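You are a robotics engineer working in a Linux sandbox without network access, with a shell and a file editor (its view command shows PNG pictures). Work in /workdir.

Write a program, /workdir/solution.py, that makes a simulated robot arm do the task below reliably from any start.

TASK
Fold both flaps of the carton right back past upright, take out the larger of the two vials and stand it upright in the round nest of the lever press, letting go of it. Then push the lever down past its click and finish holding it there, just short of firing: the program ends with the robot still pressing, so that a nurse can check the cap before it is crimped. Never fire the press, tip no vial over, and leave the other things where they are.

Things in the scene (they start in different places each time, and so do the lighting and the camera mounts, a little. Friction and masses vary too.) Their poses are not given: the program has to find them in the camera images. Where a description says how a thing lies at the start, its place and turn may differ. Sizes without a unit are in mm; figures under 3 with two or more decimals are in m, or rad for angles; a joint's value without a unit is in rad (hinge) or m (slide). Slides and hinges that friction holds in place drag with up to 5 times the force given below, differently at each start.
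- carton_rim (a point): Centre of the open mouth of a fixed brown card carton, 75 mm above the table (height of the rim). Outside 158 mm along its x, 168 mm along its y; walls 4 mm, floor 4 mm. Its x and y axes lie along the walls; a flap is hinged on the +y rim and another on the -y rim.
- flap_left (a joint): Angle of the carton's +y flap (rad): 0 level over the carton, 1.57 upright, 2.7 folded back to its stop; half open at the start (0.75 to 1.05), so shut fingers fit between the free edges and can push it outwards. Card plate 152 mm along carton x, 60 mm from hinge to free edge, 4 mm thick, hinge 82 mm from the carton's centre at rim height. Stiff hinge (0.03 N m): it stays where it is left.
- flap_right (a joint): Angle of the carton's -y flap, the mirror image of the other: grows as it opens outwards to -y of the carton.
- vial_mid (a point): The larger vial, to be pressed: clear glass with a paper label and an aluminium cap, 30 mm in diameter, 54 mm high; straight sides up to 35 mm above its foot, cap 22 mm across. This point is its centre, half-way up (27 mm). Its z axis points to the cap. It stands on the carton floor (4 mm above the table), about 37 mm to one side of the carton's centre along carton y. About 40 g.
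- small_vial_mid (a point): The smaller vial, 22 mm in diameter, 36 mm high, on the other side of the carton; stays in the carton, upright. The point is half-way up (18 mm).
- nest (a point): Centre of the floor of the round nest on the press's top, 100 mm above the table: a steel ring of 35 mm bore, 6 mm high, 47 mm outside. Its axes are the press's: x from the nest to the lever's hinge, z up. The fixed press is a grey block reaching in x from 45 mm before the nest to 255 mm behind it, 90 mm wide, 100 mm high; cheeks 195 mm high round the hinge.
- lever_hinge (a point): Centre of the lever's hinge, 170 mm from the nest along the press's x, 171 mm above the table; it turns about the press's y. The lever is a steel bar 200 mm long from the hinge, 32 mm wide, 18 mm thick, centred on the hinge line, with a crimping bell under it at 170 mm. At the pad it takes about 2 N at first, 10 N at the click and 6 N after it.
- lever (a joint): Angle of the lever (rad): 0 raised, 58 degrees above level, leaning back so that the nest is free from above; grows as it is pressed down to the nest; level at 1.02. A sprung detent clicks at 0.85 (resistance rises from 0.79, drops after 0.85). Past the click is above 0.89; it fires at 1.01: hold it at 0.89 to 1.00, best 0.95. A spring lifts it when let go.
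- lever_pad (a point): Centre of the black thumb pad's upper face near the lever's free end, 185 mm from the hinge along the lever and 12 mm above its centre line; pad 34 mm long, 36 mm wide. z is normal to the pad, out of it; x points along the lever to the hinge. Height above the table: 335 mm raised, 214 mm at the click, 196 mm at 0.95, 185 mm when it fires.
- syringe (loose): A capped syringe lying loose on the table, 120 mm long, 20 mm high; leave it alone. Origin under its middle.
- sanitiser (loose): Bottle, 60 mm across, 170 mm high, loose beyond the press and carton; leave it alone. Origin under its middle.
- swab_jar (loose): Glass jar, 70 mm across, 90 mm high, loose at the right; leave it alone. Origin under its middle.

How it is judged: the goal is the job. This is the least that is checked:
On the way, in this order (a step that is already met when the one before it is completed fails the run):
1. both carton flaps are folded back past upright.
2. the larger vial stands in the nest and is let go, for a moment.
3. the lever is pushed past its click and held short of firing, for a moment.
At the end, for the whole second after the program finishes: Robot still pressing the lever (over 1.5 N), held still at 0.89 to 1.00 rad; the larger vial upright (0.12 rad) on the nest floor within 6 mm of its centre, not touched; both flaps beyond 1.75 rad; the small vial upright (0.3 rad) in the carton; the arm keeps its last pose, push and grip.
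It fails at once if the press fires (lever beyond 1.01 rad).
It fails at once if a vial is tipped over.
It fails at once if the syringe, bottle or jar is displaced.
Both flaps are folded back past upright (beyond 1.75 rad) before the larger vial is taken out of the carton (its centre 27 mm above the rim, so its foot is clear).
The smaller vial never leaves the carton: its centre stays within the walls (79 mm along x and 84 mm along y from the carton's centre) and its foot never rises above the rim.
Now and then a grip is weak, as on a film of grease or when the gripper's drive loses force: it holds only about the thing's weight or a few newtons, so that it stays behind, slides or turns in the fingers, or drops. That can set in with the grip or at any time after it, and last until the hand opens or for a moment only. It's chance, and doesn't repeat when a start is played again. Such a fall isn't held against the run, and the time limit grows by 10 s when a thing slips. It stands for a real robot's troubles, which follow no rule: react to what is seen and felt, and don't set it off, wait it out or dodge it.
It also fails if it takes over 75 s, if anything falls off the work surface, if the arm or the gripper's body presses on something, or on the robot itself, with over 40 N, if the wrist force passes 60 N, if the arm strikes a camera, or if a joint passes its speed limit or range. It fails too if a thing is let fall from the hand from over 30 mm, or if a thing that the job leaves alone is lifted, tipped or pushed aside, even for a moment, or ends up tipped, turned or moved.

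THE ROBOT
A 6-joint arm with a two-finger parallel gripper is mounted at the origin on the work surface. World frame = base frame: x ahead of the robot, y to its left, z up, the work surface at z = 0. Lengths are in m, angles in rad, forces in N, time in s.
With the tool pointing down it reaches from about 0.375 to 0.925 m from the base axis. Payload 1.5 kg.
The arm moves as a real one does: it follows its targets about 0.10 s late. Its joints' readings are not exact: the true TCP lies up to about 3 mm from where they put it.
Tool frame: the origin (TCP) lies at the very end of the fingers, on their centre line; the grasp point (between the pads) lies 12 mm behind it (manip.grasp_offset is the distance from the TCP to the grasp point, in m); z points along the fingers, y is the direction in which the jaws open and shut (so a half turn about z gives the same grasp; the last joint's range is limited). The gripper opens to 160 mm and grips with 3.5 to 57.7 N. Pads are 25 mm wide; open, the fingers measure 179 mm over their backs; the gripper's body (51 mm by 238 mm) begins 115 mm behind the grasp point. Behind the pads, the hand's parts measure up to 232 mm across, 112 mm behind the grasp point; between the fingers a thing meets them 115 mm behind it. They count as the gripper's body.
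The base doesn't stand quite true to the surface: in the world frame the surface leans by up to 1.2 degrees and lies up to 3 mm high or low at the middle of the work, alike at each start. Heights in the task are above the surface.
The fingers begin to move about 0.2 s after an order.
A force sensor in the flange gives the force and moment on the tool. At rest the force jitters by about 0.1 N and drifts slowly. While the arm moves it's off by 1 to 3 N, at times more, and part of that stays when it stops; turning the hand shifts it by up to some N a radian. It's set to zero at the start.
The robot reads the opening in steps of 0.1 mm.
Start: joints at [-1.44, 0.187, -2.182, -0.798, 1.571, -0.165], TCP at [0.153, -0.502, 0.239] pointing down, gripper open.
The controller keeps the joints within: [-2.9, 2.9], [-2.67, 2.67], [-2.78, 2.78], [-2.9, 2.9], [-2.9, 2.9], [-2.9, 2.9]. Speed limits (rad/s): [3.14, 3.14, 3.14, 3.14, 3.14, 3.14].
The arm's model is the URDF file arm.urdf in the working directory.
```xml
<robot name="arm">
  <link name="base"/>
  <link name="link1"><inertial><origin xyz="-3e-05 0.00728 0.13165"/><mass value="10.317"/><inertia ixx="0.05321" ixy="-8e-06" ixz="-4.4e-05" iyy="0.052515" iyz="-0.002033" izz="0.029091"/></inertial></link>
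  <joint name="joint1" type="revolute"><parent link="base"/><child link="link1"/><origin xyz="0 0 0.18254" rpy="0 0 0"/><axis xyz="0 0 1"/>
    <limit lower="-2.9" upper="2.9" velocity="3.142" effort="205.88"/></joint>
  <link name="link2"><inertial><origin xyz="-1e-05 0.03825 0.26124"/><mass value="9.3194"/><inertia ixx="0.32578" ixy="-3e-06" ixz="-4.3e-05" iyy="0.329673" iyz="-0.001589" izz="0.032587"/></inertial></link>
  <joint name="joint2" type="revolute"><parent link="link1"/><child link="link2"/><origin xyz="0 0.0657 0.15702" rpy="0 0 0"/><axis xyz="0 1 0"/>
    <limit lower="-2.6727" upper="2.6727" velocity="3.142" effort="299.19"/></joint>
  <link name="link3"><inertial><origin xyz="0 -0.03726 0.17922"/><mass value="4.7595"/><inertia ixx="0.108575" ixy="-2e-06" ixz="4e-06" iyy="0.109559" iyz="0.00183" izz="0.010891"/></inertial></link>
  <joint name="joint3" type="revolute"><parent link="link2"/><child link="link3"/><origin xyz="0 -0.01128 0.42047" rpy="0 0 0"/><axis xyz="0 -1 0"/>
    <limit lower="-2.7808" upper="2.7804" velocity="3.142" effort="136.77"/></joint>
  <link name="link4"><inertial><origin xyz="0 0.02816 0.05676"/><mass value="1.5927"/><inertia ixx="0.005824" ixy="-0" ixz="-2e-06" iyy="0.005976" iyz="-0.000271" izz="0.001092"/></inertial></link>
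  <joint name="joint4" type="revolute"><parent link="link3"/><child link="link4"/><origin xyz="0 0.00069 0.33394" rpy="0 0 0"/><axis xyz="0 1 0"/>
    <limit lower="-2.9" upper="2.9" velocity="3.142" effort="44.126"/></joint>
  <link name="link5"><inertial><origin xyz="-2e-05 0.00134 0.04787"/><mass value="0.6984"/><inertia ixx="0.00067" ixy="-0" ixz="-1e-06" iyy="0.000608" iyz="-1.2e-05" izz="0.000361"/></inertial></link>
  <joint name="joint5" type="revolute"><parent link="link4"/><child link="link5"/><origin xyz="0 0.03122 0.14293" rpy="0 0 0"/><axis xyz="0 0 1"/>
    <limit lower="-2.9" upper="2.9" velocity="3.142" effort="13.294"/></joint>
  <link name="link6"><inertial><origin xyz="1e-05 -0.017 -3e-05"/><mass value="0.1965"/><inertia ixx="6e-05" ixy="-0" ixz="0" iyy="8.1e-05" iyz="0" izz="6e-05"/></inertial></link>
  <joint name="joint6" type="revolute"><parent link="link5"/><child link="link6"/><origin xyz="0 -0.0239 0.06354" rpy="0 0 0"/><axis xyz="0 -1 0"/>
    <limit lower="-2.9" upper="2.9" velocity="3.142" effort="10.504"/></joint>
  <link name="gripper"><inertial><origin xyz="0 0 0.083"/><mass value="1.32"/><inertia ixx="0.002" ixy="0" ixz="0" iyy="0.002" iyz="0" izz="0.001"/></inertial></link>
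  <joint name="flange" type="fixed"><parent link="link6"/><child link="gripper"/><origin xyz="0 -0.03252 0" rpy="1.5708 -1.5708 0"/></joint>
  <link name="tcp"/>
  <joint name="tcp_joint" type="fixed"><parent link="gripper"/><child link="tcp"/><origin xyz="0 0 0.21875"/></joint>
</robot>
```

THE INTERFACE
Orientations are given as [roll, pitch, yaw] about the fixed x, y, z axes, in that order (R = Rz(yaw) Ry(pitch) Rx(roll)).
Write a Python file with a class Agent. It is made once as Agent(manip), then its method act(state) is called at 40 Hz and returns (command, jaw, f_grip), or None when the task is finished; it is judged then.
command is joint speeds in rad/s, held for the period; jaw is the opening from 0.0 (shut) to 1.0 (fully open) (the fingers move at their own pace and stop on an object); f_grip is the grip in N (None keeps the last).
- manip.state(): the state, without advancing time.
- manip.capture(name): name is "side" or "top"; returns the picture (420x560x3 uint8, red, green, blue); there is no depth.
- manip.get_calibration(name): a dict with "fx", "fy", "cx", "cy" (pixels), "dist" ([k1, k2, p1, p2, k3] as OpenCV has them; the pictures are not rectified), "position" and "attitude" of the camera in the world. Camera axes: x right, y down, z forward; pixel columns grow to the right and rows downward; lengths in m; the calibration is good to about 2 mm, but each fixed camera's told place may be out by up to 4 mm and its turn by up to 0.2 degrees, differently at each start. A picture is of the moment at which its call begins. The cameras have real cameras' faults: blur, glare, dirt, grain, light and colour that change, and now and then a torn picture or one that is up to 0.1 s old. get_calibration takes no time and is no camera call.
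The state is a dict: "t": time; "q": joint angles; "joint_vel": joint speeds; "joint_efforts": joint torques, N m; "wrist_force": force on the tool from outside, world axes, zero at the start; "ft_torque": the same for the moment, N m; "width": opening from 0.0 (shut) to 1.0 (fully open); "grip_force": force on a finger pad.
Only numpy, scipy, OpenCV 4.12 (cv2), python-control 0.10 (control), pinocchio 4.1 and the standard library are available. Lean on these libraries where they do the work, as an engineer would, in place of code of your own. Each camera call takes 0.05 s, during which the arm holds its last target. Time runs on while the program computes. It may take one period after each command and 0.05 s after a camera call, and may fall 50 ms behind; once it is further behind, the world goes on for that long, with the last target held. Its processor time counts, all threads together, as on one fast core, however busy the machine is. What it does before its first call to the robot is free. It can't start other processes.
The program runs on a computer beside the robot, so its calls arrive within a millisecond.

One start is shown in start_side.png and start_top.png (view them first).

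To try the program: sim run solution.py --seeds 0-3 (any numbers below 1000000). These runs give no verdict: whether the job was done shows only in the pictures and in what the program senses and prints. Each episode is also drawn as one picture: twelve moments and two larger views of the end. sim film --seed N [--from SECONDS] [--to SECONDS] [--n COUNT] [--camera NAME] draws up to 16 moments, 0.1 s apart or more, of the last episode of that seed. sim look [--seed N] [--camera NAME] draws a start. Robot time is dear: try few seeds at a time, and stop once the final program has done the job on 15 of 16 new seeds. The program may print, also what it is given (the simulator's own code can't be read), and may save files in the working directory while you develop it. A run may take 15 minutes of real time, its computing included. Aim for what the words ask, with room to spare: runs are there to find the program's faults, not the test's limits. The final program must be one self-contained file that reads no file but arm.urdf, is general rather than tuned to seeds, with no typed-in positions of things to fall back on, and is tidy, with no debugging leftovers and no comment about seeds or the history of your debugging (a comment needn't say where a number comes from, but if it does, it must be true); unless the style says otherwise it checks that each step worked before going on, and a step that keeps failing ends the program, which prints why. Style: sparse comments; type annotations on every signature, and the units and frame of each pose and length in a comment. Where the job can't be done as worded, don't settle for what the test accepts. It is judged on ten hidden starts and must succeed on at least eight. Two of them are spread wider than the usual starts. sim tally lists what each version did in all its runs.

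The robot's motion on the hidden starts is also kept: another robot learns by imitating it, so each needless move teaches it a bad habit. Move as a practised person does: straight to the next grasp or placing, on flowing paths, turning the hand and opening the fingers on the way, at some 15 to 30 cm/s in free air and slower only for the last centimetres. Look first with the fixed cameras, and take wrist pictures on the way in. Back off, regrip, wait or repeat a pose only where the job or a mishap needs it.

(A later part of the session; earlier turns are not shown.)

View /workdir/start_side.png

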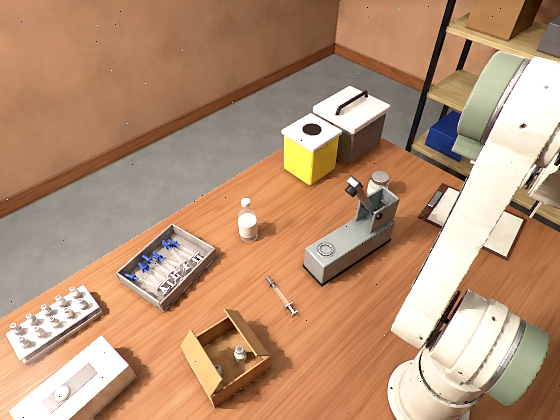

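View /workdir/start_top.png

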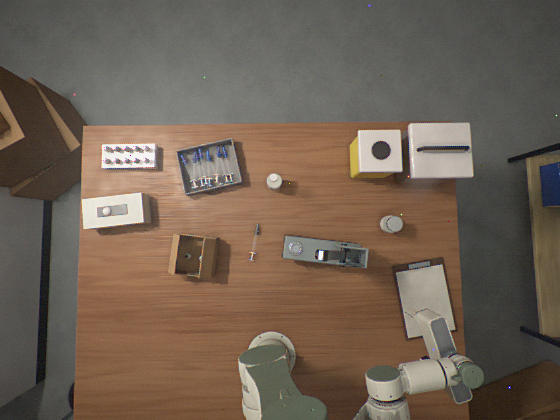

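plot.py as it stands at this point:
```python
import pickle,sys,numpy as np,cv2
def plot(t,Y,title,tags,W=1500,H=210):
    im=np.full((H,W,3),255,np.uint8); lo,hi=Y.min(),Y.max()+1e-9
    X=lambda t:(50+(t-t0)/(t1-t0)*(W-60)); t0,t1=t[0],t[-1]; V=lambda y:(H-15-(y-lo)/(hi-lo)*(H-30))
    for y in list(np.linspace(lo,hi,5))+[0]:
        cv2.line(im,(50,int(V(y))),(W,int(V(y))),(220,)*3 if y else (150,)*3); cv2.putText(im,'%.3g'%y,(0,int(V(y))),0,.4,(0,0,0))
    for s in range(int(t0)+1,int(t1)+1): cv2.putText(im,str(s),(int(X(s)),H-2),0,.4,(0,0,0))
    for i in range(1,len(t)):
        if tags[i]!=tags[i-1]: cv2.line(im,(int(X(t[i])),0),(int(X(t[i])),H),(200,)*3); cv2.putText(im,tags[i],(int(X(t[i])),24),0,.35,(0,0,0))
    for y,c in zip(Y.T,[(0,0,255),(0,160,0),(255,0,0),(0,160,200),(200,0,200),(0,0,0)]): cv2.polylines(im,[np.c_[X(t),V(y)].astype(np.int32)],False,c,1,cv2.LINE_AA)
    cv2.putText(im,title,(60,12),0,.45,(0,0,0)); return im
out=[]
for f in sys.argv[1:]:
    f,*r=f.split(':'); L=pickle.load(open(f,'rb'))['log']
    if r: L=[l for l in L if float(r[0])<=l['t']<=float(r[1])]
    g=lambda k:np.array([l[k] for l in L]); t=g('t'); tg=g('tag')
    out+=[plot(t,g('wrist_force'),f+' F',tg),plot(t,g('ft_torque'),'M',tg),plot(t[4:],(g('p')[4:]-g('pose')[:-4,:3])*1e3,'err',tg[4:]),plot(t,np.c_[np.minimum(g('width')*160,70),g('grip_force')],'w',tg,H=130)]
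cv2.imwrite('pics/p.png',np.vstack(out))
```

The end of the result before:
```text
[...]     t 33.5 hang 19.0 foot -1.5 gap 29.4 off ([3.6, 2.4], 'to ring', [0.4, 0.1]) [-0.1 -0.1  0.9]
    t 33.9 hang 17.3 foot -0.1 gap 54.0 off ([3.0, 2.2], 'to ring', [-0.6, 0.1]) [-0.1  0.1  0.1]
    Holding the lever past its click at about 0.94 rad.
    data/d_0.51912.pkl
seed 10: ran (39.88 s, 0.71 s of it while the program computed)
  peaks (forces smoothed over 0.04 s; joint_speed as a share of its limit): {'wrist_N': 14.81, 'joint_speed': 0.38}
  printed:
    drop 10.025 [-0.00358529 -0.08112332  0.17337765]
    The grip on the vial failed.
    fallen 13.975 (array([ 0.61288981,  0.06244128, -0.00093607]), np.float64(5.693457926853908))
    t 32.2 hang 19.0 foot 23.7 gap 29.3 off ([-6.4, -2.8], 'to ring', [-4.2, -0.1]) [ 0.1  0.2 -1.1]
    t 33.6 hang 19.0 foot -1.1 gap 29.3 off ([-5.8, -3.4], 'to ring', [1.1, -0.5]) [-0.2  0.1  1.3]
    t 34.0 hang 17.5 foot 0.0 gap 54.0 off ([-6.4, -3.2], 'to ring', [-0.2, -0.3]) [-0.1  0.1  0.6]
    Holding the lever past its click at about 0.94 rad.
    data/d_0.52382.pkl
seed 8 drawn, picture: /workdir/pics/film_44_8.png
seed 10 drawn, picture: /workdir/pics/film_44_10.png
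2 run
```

```bash
cd /workdir; sim film --seed 10 --from 16 --to 35 --n 16; ls -t pics | head -1; cp pics/$(ls -t pics | head -1) pics/f.png; python3 plot.py data/d_0.52382.pkl:9:40
```

View /workdir/pics/f.png

View /workdir/pics/p.png

```text
picture: /workdir/pics/part_0_10.png
part_0_10.png
```

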